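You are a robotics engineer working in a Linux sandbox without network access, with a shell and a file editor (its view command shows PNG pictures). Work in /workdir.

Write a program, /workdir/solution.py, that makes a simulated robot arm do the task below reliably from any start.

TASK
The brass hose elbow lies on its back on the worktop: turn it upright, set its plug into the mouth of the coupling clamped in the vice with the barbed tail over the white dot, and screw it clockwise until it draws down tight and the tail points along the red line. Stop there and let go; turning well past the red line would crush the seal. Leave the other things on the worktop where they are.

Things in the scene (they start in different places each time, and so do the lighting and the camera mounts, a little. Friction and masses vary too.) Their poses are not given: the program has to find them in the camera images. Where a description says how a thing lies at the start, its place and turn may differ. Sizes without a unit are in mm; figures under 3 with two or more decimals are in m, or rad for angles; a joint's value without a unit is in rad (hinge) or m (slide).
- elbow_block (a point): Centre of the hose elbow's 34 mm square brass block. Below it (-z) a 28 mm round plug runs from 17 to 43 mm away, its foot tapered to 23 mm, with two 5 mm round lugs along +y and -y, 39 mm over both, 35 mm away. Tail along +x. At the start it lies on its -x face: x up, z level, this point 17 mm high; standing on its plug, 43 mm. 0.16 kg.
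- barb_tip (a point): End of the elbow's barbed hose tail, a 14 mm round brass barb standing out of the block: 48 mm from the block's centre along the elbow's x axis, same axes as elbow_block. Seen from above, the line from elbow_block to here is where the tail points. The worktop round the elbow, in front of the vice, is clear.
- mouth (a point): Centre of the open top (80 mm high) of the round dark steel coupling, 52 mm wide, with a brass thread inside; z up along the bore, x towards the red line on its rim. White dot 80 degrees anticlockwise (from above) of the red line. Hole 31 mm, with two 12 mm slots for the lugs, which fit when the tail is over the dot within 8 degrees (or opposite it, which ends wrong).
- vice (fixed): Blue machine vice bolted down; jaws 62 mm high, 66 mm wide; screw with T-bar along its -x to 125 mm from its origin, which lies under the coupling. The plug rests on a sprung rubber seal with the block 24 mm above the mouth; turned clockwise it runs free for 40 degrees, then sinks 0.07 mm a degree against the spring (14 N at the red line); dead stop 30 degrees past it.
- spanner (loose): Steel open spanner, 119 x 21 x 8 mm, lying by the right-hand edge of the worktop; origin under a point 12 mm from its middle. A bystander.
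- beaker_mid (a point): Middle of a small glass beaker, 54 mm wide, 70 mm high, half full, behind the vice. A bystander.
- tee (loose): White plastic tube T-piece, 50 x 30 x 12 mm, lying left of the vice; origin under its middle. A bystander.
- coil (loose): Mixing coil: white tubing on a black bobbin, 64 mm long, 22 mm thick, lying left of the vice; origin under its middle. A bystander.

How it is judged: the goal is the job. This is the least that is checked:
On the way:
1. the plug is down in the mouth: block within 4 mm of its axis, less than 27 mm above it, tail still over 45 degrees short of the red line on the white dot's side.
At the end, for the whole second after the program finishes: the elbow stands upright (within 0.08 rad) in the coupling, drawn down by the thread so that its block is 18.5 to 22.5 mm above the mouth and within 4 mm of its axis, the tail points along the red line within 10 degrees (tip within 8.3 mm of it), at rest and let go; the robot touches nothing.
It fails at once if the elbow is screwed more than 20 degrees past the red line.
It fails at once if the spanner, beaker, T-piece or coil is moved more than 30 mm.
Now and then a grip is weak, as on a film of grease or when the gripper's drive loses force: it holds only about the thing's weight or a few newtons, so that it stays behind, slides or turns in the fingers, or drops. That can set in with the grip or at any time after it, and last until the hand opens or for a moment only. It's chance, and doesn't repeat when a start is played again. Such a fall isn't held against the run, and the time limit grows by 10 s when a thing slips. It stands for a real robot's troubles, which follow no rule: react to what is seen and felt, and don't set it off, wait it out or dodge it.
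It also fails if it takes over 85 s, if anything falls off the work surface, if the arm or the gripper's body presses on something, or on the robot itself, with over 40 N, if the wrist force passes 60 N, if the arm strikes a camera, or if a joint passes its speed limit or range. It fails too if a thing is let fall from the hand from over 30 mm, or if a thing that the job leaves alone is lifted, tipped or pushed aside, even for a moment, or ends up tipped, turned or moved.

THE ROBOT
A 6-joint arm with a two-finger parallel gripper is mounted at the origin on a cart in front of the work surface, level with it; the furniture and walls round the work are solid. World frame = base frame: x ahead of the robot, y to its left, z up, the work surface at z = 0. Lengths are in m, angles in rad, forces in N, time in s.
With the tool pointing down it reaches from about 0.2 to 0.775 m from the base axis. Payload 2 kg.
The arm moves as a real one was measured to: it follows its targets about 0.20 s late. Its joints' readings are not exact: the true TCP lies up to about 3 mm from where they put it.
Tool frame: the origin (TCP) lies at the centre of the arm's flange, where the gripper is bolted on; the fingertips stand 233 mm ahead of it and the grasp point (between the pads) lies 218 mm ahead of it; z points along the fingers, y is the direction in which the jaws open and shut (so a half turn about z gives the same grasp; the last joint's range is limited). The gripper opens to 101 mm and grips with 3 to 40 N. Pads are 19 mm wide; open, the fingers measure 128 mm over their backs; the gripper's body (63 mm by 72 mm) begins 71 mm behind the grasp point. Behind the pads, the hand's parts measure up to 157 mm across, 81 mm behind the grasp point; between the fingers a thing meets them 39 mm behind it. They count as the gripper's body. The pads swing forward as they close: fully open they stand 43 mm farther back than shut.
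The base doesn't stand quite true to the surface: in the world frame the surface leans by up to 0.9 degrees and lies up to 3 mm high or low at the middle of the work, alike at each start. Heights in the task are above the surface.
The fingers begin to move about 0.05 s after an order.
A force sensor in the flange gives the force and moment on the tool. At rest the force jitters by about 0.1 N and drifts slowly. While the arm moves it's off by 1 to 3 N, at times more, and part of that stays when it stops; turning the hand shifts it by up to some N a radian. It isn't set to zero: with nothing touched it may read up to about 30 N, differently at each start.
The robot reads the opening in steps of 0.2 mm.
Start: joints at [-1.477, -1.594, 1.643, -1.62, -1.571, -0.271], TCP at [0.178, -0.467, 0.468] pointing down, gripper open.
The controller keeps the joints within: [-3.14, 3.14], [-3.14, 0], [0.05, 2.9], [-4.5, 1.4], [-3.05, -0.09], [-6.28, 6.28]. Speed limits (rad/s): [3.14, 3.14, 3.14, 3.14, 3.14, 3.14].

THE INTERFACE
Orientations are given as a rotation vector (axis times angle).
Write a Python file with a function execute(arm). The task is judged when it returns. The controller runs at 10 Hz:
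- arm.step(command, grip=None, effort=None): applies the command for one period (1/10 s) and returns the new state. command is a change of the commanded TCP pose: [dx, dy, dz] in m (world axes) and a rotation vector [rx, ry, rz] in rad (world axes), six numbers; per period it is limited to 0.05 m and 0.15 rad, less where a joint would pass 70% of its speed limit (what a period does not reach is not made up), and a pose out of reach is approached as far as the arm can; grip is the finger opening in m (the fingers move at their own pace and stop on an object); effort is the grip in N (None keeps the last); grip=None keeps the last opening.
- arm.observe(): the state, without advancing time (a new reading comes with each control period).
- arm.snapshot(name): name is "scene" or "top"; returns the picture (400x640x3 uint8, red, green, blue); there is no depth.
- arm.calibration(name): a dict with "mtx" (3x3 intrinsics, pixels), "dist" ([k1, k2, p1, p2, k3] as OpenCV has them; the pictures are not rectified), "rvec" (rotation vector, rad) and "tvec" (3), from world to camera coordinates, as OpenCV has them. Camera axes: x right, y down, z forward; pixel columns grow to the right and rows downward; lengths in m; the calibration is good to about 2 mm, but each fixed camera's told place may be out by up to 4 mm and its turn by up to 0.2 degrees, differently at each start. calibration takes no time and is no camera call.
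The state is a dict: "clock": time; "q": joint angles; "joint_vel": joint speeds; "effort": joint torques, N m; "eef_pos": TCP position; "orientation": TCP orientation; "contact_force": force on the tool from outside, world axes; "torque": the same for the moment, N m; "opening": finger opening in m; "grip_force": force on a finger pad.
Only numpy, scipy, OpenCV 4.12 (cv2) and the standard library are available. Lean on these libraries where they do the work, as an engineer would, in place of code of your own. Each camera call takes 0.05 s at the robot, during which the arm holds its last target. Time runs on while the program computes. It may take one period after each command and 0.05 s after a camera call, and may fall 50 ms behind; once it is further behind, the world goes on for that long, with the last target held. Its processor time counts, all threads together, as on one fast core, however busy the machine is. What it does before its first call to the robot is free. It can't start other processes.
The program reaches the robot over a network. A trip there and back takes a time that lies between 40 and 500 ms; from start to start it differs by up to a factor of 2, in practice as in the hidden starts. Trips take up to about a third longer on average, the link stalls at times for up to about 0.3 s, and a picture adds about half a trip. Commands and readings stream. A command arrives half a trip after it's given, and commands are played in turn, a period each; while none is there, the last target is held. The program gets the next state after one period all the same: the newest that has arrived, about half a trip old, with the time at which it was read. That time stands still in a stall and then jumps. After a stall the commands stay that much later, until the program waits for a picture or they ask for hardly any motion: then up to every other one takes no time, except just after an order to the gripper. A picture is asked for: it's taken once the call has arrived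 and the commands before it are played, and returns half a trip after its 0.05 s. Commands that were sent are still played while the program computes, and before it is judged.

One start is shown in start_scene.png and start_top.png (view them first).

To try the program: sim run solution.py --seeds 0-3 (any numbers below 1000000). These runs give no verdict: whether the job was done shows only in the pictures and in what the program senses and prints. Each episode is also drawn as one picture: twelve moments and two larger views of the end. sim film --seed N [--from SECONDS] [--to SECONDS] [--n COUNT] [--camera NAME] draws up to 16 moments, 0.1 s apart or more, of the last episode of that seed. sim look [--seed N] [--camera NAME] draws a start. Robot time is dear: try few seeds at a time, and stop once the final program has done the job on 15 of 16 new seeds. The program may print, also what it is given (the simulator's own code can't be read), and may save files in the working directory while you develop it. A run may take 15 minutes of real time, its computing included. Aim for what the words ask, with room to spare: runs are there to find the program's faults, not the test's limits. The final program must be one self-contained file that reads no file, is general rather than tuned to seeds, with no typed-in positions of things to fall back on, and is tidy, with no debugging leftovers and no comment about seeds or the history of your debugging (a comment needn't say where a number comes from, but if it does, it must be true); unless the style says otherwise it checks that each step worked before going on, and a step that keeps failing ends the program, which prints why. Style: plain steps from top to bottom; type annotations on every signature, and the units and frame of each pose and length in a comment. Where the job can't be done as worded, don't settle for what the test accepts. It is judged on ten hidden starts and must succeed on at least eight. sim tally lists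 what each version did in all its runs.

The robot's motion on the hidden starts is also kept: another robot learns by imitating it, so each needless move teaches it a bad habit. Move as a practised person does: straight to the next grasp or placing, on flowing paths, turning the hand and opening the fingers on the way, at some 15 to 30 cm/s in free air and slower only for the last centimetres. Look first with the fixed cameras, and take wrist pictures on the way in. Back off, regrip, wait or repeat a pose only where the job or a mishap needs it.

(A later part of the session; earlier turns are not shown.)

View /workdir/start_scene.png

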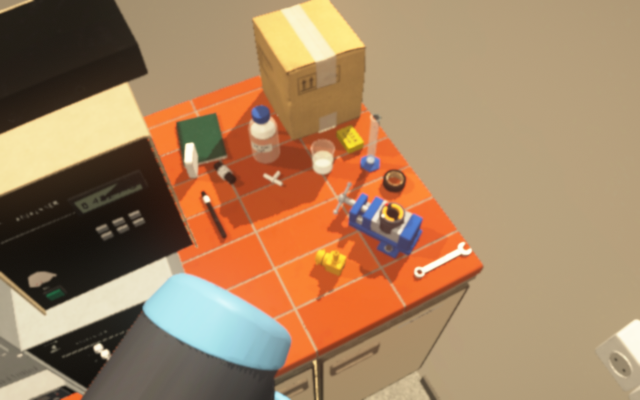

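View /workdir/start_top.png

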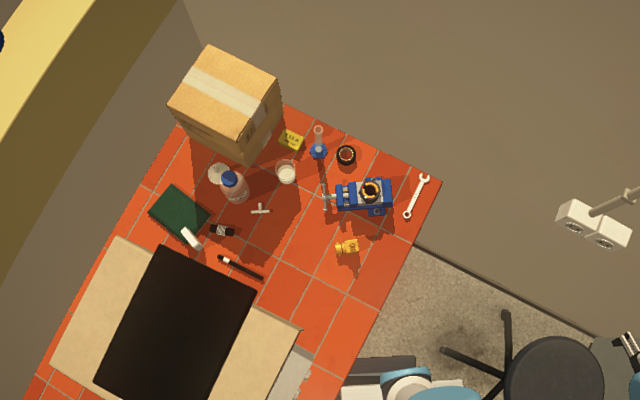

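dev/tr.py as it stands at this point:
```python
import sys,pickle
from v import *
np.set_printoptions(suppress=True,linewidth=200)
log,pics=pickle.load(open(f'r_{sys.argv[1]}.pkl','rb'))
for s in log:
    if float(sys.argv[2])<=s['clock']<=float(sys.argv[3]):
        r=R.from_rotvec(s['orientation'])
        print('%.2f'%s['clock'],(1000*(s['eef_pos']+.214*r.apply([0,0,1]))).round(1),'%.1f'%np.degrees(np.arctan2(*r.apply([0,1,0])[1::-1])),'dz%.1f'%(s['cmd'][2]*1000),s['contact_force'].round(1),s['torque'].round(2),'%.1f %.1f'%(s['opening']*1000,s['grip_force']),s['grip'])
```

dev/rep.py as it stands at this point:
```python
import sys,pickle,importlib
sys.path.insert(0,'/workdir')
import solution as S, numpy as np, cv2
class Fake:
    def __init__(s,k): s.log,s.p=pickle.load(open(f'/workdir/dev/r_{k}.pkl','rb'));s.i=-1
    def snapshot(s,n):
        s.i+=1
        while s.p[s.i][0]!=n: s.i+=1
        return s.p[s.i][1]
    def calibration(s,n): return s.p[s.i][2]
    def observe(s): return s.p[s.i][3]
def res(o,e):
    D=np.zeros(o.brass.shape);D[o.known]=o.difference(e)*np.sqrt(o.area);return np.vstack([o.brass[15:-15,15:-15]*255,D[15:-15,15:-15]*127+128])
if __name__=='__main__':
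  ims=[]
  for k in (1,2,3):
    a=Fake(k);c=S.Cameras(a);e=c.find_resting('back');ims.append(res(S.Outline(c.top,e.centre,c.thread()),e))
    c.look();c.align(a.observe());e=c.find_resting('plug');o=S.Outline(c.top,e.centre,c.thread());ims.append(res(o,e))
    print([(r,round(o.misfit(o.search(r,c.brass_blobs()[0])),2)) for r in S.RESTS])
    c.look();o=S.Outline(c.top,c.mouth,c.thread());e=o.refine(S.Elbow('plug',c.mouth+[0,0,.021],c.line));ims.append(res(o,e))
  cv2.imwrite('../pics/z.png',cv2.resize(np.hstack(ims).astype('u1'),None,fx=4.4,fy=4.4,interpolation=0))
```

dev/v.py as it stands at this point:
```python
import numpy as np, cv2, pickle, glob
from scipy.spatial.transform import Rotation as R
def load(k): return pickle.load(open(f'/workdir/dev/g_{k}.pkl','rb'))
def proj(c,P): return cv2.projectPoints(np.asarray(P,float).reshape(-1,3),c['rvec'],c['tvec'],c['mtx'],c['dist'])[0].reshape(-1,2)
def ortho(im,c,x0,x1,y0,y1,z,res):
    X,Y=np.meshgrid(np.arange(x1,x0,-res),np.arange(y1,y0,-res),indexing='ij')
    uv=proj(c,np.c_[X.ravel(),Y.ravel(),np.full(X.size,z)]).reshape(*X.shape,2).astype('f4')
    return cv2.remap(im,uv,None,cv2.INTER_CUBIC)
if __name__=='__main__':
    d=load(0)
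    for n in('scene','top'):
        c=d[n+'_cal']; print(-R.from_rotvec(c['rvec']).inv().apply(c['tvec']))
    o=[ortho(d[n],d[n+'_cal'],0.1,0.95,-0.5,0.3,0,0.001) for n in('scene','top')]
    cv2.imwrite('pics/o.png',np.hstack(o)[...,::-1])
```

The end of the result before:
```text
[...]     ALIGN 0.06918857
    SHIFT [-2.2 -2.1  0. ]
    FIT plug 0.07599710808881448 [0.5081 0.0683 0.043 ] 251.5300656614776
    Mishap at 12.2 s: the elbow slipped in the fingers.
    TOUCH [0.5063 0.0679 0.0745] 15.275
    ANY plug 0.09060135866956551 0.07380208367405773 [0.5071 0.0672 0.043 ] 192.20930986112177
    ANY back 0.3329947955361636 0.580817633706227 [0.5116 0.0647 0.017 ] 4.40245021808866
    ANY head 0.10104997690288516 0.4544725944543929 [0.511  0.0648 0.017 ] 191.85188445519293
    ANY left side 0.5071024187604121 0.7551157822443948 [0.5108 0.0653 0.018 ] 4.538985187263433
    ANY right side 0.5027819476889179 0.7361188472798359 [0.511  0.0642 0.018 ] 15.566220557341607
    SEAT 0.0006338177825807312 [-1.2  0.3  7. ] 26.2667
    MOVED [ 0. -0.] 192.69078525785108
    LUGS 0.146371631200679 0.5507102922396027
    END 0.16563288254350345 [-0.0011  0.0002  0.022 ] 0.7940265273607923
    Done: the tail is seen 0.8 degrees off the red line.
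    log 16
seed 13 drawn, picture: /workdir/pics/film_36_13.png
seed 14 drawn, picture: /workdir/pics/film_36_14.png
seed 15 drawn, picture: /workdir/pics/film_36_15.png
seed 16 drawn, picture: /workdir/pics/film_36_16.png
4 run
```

```bash
cd /workdir/dev; python3 tr.py 17 26.4 30.2 | awk 'NR%2==0'; echo; python3 tr.py 15 16.4 23.3 | awk 'NR%3==0'; cat > r2.py <<'E'
from rep import *
a=Fake(17);c=S.Cameras(a);ims=[]
e=c.find_resting('back');ims.append(res(S.Outline(c.top,e.centre,c.mouth),e))
c.look();c.align(a.observe());e=c.find_resting('plug');o=S.Outline(c.top,e.centre,c.mouth);ims.append(res(o,e))
raw=c.top.rgb[c.top.window(e.centre,41)[1]];print(c.top.yellow[c.top.window(e.centre,41)[1]][20].round(2))
a.i=len(a.p)-3;c.look();e=c.find_screwed_in();ims.append(res(S.Outline(c.top,c.mouth,c.mouth),e))
g=np.dstack([np.hstack(ims)]*3);g=np.hstack([g,np.vstack([raw,c.top.rgb[c.top.window(e.centre,41)[1]]])[...,::-1]])
cv2.imwrite('../pics/z.png',cv2.resize(g.astype('u1'),None,fx=9,fy=9,interpolation=0))
E
python3 r2.py
```

View /workdir/pics/z.png

```text
26.57 [457.4 107.9  48.1] 73.0 dz2.9 [-2.5 -4.2  6.5] [ 0.2  -0.03  0.1 ] 33.8 13.7 None
26.77 [457.1 107.9  50. ] 73.1 dz14.5 [-2.  -4.9  4.1] [0.12 0.09 0.12] 33.8 9.6 None
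26.98 [459.1 107.6  65.8] 75.0 dz13.2 [-2.1 -4.1  3.4] [0.06 0.16 0.13] 33.6 9.5 None
27.18 [467.8 106.4  92.9] 83.7 dz7.9 [-3.  -4.7  5.6] [0.06 0.1  0.1 ] 32.5 24.7 None
27.38 [481.  104.4 114.6] 97.4 dz5.2 [-1.8 -4.8  4.6] [0.03 0.07 0.08] 32.5 24.7 None
27.57 [495.3 102.2 128.8] 112.4 dz3.6 [-2.9 -3.3  1.5] [-0.01  0.02  0.01] 32.5 24.7 None
27.77 [509.8 100.1 138.2] 127.5 dz2.4 [-1.9 -3.3  4.8] [-0.06 -0.01 -0.03] 32.5 24.7 None
27.98 [524.4  97.9 144.6] 142.7 dz1.5 [-3.7 -3.1  4.2] [-0.07 -0.04 -0.05] 32.5 24.7 None
28.18 [539.   95.7 148.7] 157.9 dz0.6 [-2.9 -3.2  3.1] [-0.08 -0.09 -0.08] 32.5 24.8 None
28.38 [553.6  93.5 151.1] 173.0 dz-0.3 [-1.8 -2.2  3.6] [-0.07 -0.14 -0.09] 32.5 24.8 None
28.57 [568.2  91.3 151.6] -171.8 dz-1.5 [-2.9 -1.7  4.1] [-0.06 -0.19 -0.12] 32.5 24.8 None
28.77 [583.5  89.1 151.5] -156.7 dz-2.7 [-8.5 -1.5 28. ] [ 0.03  1.26 -0.11] 32.5 26.9 None
28.98 [596.3  87.2 149.7] -144.3 dz2.2 [-6.7 -2.6 37.3] [-0.13  1.27 -0.09] 32.7 26.7 None
29.18 [593.1  87.8 150.2] -147.7 dz0.8 [ 1.5 -3.2 20. ] [-0.01 -1.71 -0.11] 32.7 24.5 None
29.38 [579.5  89.6 151.3] -160.6 dz0.0 [-1.3 -3.7  7.6] [-0.07 -0.55 -0.12] 32.7 23.5 0.0
29.57 [568.9  91.2 151.9] -171.0 dz4.4 [-2.9 -1.9  3.3] [-0.03 -0.11 -0.08] 32.7 23.1 None
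29.77 [566.3  91.6 155.6] -173.2 dz8.6 [-2.  -3.   3.3] [-0.04 -0.16 -0.09] 32.7 23.1 None
29.98 [561.1  92.3 167.7] -173.5 dz2.9 [-2.  -1.2  3.2] [-0.07 -0.25 -0.08] 32.7 23.1 None
30.18 [542.9  94.9 179.9] -173.6 dz-6.8 [-1.6 -2.   4.9] [-0.06 -0.2  -0.09] 32.7 23.1 None

16.62 [521.8 139.5  47.9] -18.6 dz0.0 [ 1.2 23.6  6.8] [-0.16  0.06 -0.18] 61.9 0.0 0.0
16.93 [522.3 139.6  48.1] -18.6 dz0.0 [ 1.7 24.2  8.7] [ 0.03  0.02 -0.18] 33.6 18.9 0.0
17.23 [522.2 139.5  48.5] -18.6 dz8.8 [ 1.1 23.6  6.2] [-0.19 -0.01 -0.19] 33.8 13.4 None
17.52 [524.6 140.2  70.1] -21.3 dz14.0 [-0.5 22.5  4.6] [-0.19  0.11 -0.24] 33.4 24.5 None
17.82 [539.6 144.  109.4] -37.2 dz6.4 [-2.6 22.6  5. ] [-0.14  0.12 -0.43] 33.4 24.5 None
18.12 [560.4 149.5 133.2] -60.0 dz3.4 [-0.4 22.3  5.3] [-0.08  0.17 -0.59] 33.4 24.5 None
18.42 [580.5 154.8 144.8] -82.1 dz1.6 [ 0.3 24.6  4.6] [ 0.    0.2  -0.68] 33.4 24.5 None
18.73 [602.  160.4 150.6] -105.4 dz-0.0 [-1.6 22.7  4.7] [ 0.08  0.19 -0.65] 33.4 24.6 None
19.02 [622.3 165.7 151.1] -127.5 dz-2.2 [-2.  22.7  5.3] [ 0.16  0.17 -0.52] 33.4 24.6 None
19.32 [641.2 170.7 145.6] -148.0 dz-3.8 [-3.3 24.8  7.2] [ 0.21  0.08 -0.31] 33.4 24.6 None
19.62 [648.9 172.8 136.8] -156.6 dz0.0 [-2.5 26.1  5.4] [ 0.23  0.06 -0.23] 33.4 24.6 None
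19.93 [649.8 173.  134.6] -157.6 dz-1.2 [-2.6 24.8  5.7] [ 0.24  0.08 -0.21] 33.4 24.6 None
20.23 [649.9 173.5 132.3] -157.6 dz-0.4 [-4.3 28.3 10.2] [ 1.46  0.5  -0.21] 33.4 25.0 None
20.52 [649.7 174.  130.5] -157.6 dz-0.4 [-2.3 30.4  6.5] [ 2.19  0.31 -0.23] 33.4 24.7 None
20.82 [649.7 174.3 129.4] -157.6 dz-1.2 [-2.5 28.2  5.9] [ 1.59  0.25 -0.23] 33.4 24.7 None
21.12 [649.7 174.5 127. ] -157.6 dz-0.9 [-2.6 27.5  6.1] [ 1.21  0.2  -0.22] 33.4 24.7 None
21.43 [649.7 174.6 124.4] -157.6 dz-0.8 [-2.9 27.5  6.3] [ 1.1   0.17 -0.23] 33.4 24.7 None
21.51 [649.7 174.6 123.7] -157.6 dz0.0 [-2.3 27.3  6. ] [ 1.07  0.16 -0.23] 33.4 24.7 None
22.02 [649.7 174.7 121.1] -157.6 dz-1.1 [-2.2 27.1  6.2] [ 0.95  0.14 -0.22] 33.4 24.6 None
22.32 [649.7 174.7 119.1] -157.6 dz-0.7 [-2.2 27.1  6.7] [ 0.91  0.13 -0.23] 33.4 24.6 None
22.62 [649.7 174.7 117.4] -157.6 dz-0.5 [-2.9 27.   6.3] [ 0.89  0.13 -0.22] 33.4 24.6 None
22.92 [649.8 174.7 115.5] -157.6 dz-0.7 [-2.5 27.3  8. ] [ 0.83  0.37 -0.24] 33.4 24.8 None
23.07 [649.8 174.7 114.9] -157.6 dz0.1 [-3.7 27.2 10.3] [ 0.72  0.83 -0.23] 33.4 25.2 None
FIT back 0.13545124928522706 [0.4251 0.1104 0.017 ] 261.62240442705075
ALIGN 0.05897551
SHIFT [-1.9  3.7  0. ]
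FIT plug 0.13932286686315412 [0.4732 0.1061 0.043 ] 251.20963369896384
[0.35 0.34 0.35 0.35 0.35 0.35 0.36 0.35 0.32 0.24 0.22 0.21 0.21 0.41
 0.57 0.51 0.53 0.5  0.5  0.45 0.26 0.15 0.34 0.47 0.46 0.51 0.47 0.55
 0.51 0.28 0.19 0.18 0.2  0.19 0.19 0.2  0.2  0.2  0.2  0.19 0.18]
LUGS 0.1791770106802772 0.7363875325707872
END 0.2733728703575199 [-0.0018  0.0006  0.022 ] -1.0342907936394112
```

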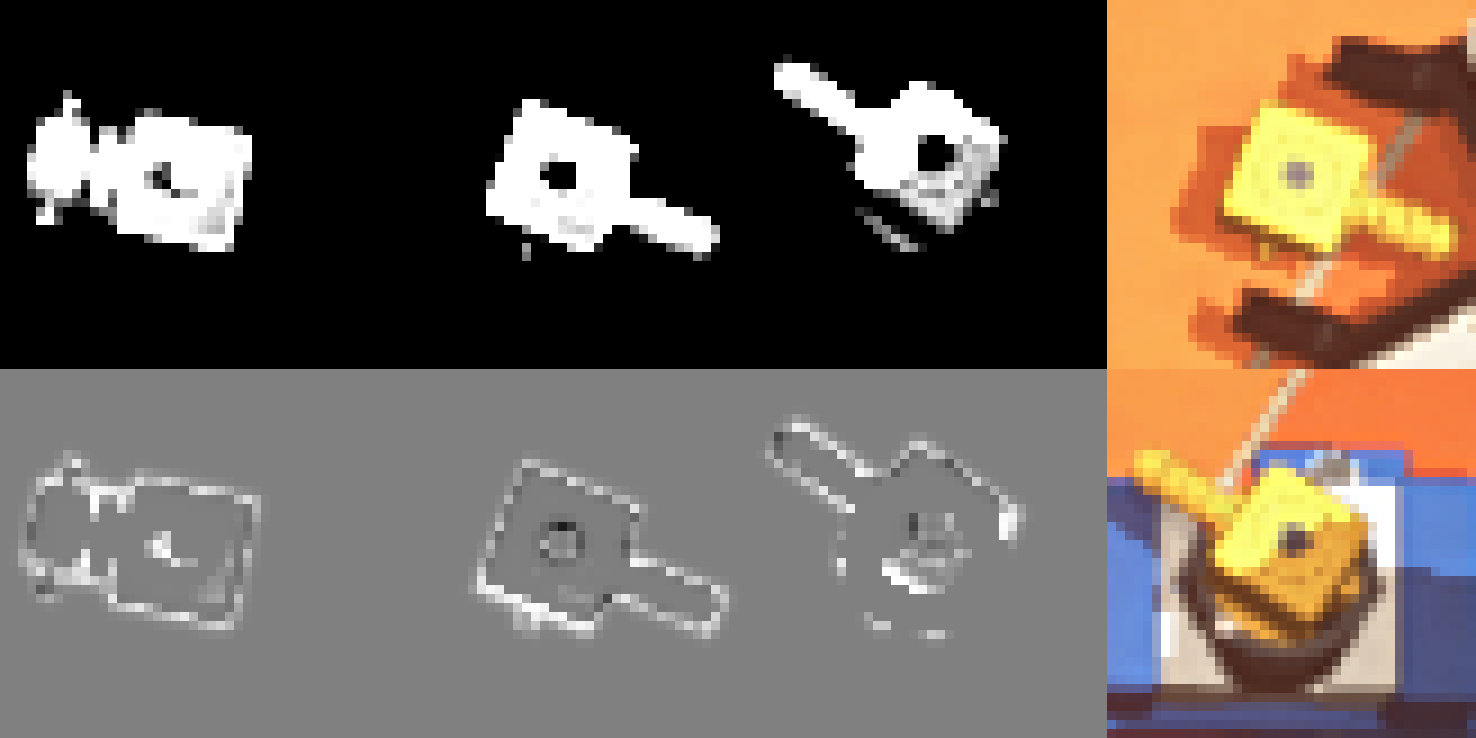

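```bash
cd /workdir/dev; cat > r3.py <<'E'
from rep import *
import glob
for k in (17,5,4,7):
    a=Fake(k)
    for n in('top','scene'):
        v=S.View(a,n,np.zeros(3));b=v.window(np.array([.52,.12,0]),121)[1];y,w,r=v.yellow[b],v.warm[b],v.rgb[b][...,0]
        print(k,n,[(lo,np.percentile(y[m],[50,85]).round(2).tolist(),int(m.sum())) for lo,hi in[(60,160),(160,210),(210,235),(235,245),(245,251),(251,256)] if (m:=w&(r>=lo)&(r<hi)).sum()>30])
for k in range(1,19):
    log,_=pickle.load(open(f'r_{k}.pkl','rb'));out=[];seg=[]
    for s in log:
        if s['grip'] is None and s['grip_force']>1: seg.append(s['grip_force'])
        elif seg:
            if len(seg)>15: out.append((round(seg[0],1),round(min(seg),1),round(max(seg),1)))
            seg=[]
    print(k,out)
E
python3 r3.py
```

```text
17 top [(60, [0.11, 0.15], 258), (160, [0.2, 0.37], 238), (210, [0.21, 0.4], 347), (235, [0.22, 0.29], 352), (245, [0.25, 0.28], 784), (251, [0.3, 0.34], 9720)]
17 scene [(60, [0.32, 0.48], 156), (160, [0.24, 0.52], 205), (210, [0.26, 0.55], 184), (235, [0.29, 0.6], 149), (245, [0.26, 0.61], 282), (251, [0.37, 0.42], 9250)]
5 top [(60, [0.33, 0.49], 110), (160, [0.2, 0.47], 283), (210, [0.21, 0.29], 418), (235, [0.23, 0.27], 444), (245, [0.28, 0.31], 10139), (251, [0.3, 0.59], 310)]
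5 scene [(60, [0.07, 0.19], 296), (160, [0.34, 0.42], 241), (210, [0.24, 0.48], 222), (235, [0.27, 0.55], 158), (245, [0.25, 0.59], 256), (251, [0.37, 0.41], 11124)]
4 top [(60, [0.15, 0.35], 344), (160, [0.19, 0.22], 754), (210, [0.21, 0.22], 2160), (235, [0.25, 0.28], 8130), (245, [0.27, 0.57], 61)]
4 scene [(60, [0.05, 0.17], 286), (160, [0.26, 0.39], 253), (210, [0.22, 0.45], 328), (235, [0.25, 0.51], 222), (245, [0.26, 0.54], 311), (251, [0.34, 0.39], 9797)]
7 top [(60, [0.22, 0.41], 206), (160, [0.18, 0.26], 531), (210, [0.21, 0.22], 3295), (235, [0.24, 0.25], 5517), (245, [0.26, 0.27], 1777), (251, [0.47, 0.52], 200)]
7 scene [(60, [0.27, 0.46], 274), (160, [0.24, 0.49], 266), (210, [0.2, 0.48], 479), (235, [0.24, 0.27], 1162), (245, [0.29, 0.31], 5282), (251, [0.34, 0.35], 3993)]
1 [(18.9, 18.4, 19.5), (18.8, 18.5, 19.9)]
2 [(22.1, 21.6, 22.1), (18.8, 18.6, 20.1)]
3 [(19.0, 18.7, 19.3), (18.9, 18.3, 19.6)]
4 [(18.8, 18.4, 23.8), (18.5, 12.8, 25.0)]
5 [(20.6, 20.2, 20.7), (18.6, 18.5, 20.1)]
6 [(20.6, 20.1, 21.1), (18.5, 18.5, 21.5)]
7 [(20.1, 19.6, 20.6), (18.8, 17.4, 18.8), (23.5, 23.5, 24.7)]
8 [(20.2, 19.8, 20.9), (18.9, 18.6, 20.0)]
9 [(21.7, 21.3, 22.5), (18.7, 18.6, 20.0)]
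10 [(18.7, 18.4, 18.8), (8.2, 5.1, 29.2)]
11 [(5.3, 4.1, 29.3), (18.6, 18.5, 19.9)]
12 [(19.8, 19.2, 19.8), (20.3, 19.7, 20.3), (21.5, 21.2, 22.2), (18.9, 18.5, 19.7)]
13 [(20.6, 15.2, 22.7), (20.7, 20.3, 21.2), (19.5, 19.1, 20.4)]
14 [(20.9, 20.9, 23.4), (24.8, 24.4, 25.2), (20.5, 20.0, 21.0), (21.2, 21.0, 21.3), (20.4, 20.0, 20.6), (21.2, 20.9, 21.6), (19.6, 10.8, 26.8)]
15 [(20.6, 20.0, 20.6), (18.9, 12.1, 25.9)]
16 [(19.5, 19.1, 20.2), (19.8, 18.5, 29.6), (19.9, 19.4, 20.7)]
17 [(19.9, 19.4, 20.5), (24.4, 24.3, 25.1), (13.7, 9.0, 27.3), (23.1, 23.1, 25.6), (18.5, 18.5, 19.9)]
Traceback (most recent call last):
  File "/workdir/dev/r3.py", line 9, in <module>
    log,_=pickle.load(open(f'r_{k}.pkl','rb'));out=[];seg=[]
                      ~~~~^^^^^^^^^^^^^^^^^^^
FileNotFoundError: [Errno 2] No such file or directory: 'r_18.pkl'
```

```bash
cd /workdir/dev; python3 - <<'E'
import pickle,numpy as np
from v import R
for k,j in((10,1),(11,0),(4,1),(15,1),(14,6),(17,2)):
    log,_=pickle.load(open(f'r_{k}.pkl','rb'))
    st=[i for i in range(1,len(log)) if log[i]['grip'] is None and log[i-1]['grip']==0 and all(s['grip_force']>1 for s in log[i:i+16])]
    i=st[j];print(k)
    for s in log[i-3:i+9]: print('  %.2f z%.1f o%.1f g%.1f'%(s['clock'],1000*(s['eef_pos']+.214*R.from_rotvec(s['orientation']).apply([0,0,1]))[2],s['opening']*1000,s['grip_force']),s['contact_force'].round(1),s['torque'].round(2))
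E
```

```text
10
  11.55 z47.9 o43.2 g0.0 [5.8 4.7 8.5] [-0.08  0.11 -0.  ]
  11.65 z48.1 o33.6 g18.7 [6.  5.3 9.5] [0.07 0.17 0.  ]
  11.75 z48.1 o33.6 g18.7 [ 6.   5.2 10.1] [ 0.14  0.08 -0.  ]
  11.85 z48.1 o33.8 g8.2 [6.1 4.7 8.6] [-0.11  0.04 -0.  ]
  11.95 z48.2 o33.9 g5.5 [6.3 4.3 8.4] [-0.13  0.02  0.  ]
  12.05 z50.1 o33.9 g5.1 [6.6 4.3 7.2] [-0.12  0.01 -0.  ]
  12.15 z55.6 o33.4 g27.8 [4.3 5.9 6.6] [-0.08  0.13 -0.01]
  12.25 z66.4 o33.4 g27.8 [5.8 3.9 7.5] [-0.09  0.16  0.  ]
  12.35 z82.2 o33.4 g27.8 [5.8 6.5 8.4] [-0.12  0.2   0.  ]
  12.45 z101.1 o33.4 g27.8 [7.  2.7 9.4] [-0.09  0.17 -0.01]
  12.55 z118.4 o33.4 g27.8 [5.9 4.6 6.6] [-0.06  0.16 -0.02]
  12.65 z132.0 o33.4 g27.8 [4.5 3.4 8.4] [-0.03  0.16 -0.03]
11
  3.66 z24.0 o41.1 g0.0 [ 5.  20.6 12.2] [-1.41  0.94 -0.54]
  3.76 z24.1 o33.6 g20.2 [ 4.5 20.1 16.1] [-0.89  0.77 -0.46]
  3.86 z24.1 o33.6 g20.3 [ 3.6 19.8 16.8] [-0.79  0.91 -0.33]
  3.96 z24.0 o33.9 g5.3 [ 5.6 20.6 12.7] [-1.34  0.79 -0.6 ]
  4.06 z24.3 o33.9 g4.6 [ 5.1 20.3 11.3] [-1.52  0.92 -0.58]
  4.16 z26.4 o33.9 g4.3 [ 4.4 20.8 11.3] [-1.49  1.02 -0.48]
  4.26 z31.3 o33.9 g4.1 [ 3.6 21.2 11.7] [-1.45  1.04 -0.47]
  4.36 z37.1 o32.9 g26.8 [ 4.8 19.7  6. ] [-2.08  1.14 -0.67]
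  4.46 z42.9 o32.9 g28.8 [ 3.7 18.2 10.2] [-1.66  1.1  -0.58]
  4.56 z48.4 o32.9 g28.8 [ 4.  19.3 10.5] [-1.65  1.13 -0.62]
  4.66 z53.1 o32.9 g28.8 [ 3.4 19.2 10. ] [-1.65  1.12 -0.68]
  4.76 z57.1 o32.9 g28.8 [ 3.5 20.9  9.3] [-1.66  1.1  -0.74]
4
  10.18 z47.9 o40.0 g0.0 [-10.1  10.8   2.3] [ 0.25  0.25 -0.1 ]
  10.28 z48.1 o33.6 g18.5 [-10.   10.9   3.3] [ 0.42  0.22 -0.09]
  10.38 z48.1 o33.6 g18.5 [-10.3  10.9   3. ] [ 0.42  0.18 -0.1 ]
  10.48 z48.1 o33.6 g18.5 [-10.1  11.1   3.3] [ 0.43  0.2  -0.1 ]
  10.58 z48.4 o33.6 g18.5 [-10.2  10.2   0.8] [ 0.25  0.25 -0.11]
  10.68 z50.9 o33.6 g18.5 [-10.6   9.9  -1. ] [ 0.26  0.28 -0.13]
  10.78 z57.6 o33.6 g18.5 [-10.    9.5  -1.1] [ 0.27  0.29 -0.12]
  10.88 z69.3 o33.8 g12.8 [-10.4  10.4  -0.4] [ 0.27  0.32 -0.13]
  10.98 z85.6 o33.4 g23.7 [-11.3  10.5  -0.8] [ 0.25  0.31 -0.15]
  11.08 z103.5 o33.4 g23.7 [-10.8  10.3   0.9] [ 0.25  0.3  -0.19]
  11.18 z119.1 o33.4 g23.7 [-7.6 10.  -0.4] [ 0.27  0.28 -0.22]
  11.28 z131.1 o33.4 g23.7 [-11.6  10.3   1.3] [ 0.29  0.29 -0.3 ]
15
  16.82 z47.9 o39.0 g0.0 [ 1.3 23.9  6.8] [-0.16  0.05 -0.19]
  16.93 z48.1 o33.6 g18.9 [ 1.7 24.2  8.7] [ 0.03  0.02 -0.18]
  17.02 z48.1 o33.6 g18.9 [ 1.5 23.7  8.1] [ 0.02  0.01 -0.18]
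  17.12 z48.1 o33.6 g18.9 [ 1.4 23.3  7.8] [-0.14  0.02 -0.19]
  17.23 z48.5 o33.8 g13.4 [ 1.1 23.6  6.2] [-0.19 -0.01 -0.19]
  17.32 z51.3 o33.8 g12.1 [ 1.3 24.2  6. ] [-0.17  0.07 -0.21]
  17.43 z58.4 o33.4 g24.5 [ 0.9 23.3  4.7] [-0.16  0.08 -0.19]
  17.52 z70.1 o33.4 g24.5 [-0.5 22.5  4.6] [-0.19  0.11 -0.24]
  17.62 z83.4 o33.4 g24.5 [ 2.2 22.9  5. ] [-0.15  0.11 -0.26]
  17.73 z98.5 o33.4 g24.5 [ 1.5 22.3  4.5] [-0.13  0.11 -0.31]
  17.82 z109.4 o33.4 g24.5 [-2.6 22.6  5. ] [-0.14  0.12 -0.43]
  17.92 z119.0 o33.4 g24.5 [-1.6 21.4  5.7] [-0.12  0.14 -0.46]
14
  72.32 z47.9 o43.2 g0.0 [ 7.4  6.  -3.3] [-0.04 -0.   -0.12]
  72.42 z48.1 o33.6 g19.6 [ 6.1  6.6 -1.5] [-0.04  0.15 -0.12]
  72.52 z48.1 o33.6 g19.6 [ 7.5  6.2 -1.9] [ 0.16 -0.08 -0.11]
  72.62 z48.1 o33.6 g19.6 [ 8.   6.  -1.8] [ 0.16 -0.1  -0.12]
  72.72 z48.2 o33.6 g19.3 [ 7.8  5.4 -4.5] [-0.04  0.01 -0.11]
  72.82 z49.9 o33.6 g19.3 [ 7.6  6.3 -6.6] [-0.05 -0.01 -0.12]
  72.92 z55.5 o33.6 g19.3 [ 6.3  5.1 -6.2] [-0.04 -0.   -0.12]
  73.02 z66.1 o33.6 g19.3 [ 6.8  6.5 -4.6] [-0.04  0.05 -0.11]
  73.12 z81.7 o33.6 g19.3 [ 4.7  6.8 -3.7] [-0.04  0.09 -0.13]
  73.22 z101.0 o33.6 g19.3 [ 6.8  5.5 -3.1] [-0.03  0.1  -0.13]
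  73.32 z119.1 o33.6 g19.3 [ 5.9  5.2 -5.1] [-0.05  0.04 -0.15]
  73.42 z133.1 o33.6 g19.3 [ 6.8  5.4 -3. ] [-0.06  0.01 -0.15]
17
  26.27 z48.1 o43.2 g0.0 [-2.3 -4.6  5.5] [0.06 0.08 0.11]
  26.38 z48.2 o33.6 g20.0 [-2.6 -4.   8.5] [0.21 0.13 0.1 ]
  26.48 z48.2 o33.6 g19.8 [-2.5 -4.3  8. ] [0.14 0.13 0.1 ]
  26.57 z48.1 o33.8 g13.7 [-2.5 -4.2  6.5] [ 0.2  -0.03  0.1 ]
  26.68 z48.2 o33.8 g10.3 [-2.2 -4.6  4.2] [0.11 0.07 0.11]
  26.77 z50.0 o33.8 g9.6 [-2.  -4.9  4.1] [0.12 0.09 0.12]
  26.88 z55.6 o33.8 g9.0 [-2.8 -5.1  3.7] [0.06 0.1  0.12]
  26.98 z65.8 o33.6 g9.5 [-2.1 -4.1  3.4] [0.06 0.16 0.13]
  27.07 z79.3 o32.5 g24.7 [-5.3 -3.5  5.2] [0.09 0.09 0.1 ]
  27.18 z92.9 o32.5 g24.7 [-3.  -4.7  5.6] [0.06 0.1  0.1 ]
  27.27 z104.8 o32.5 g24.7 [-1.7 -4.1  5.4] [0.04 0.08 0.08]
  27.38 z114.6 o32.5 g24.7 [-1.8 -4.8  4.6] [0.03 0.07 0.08]
```

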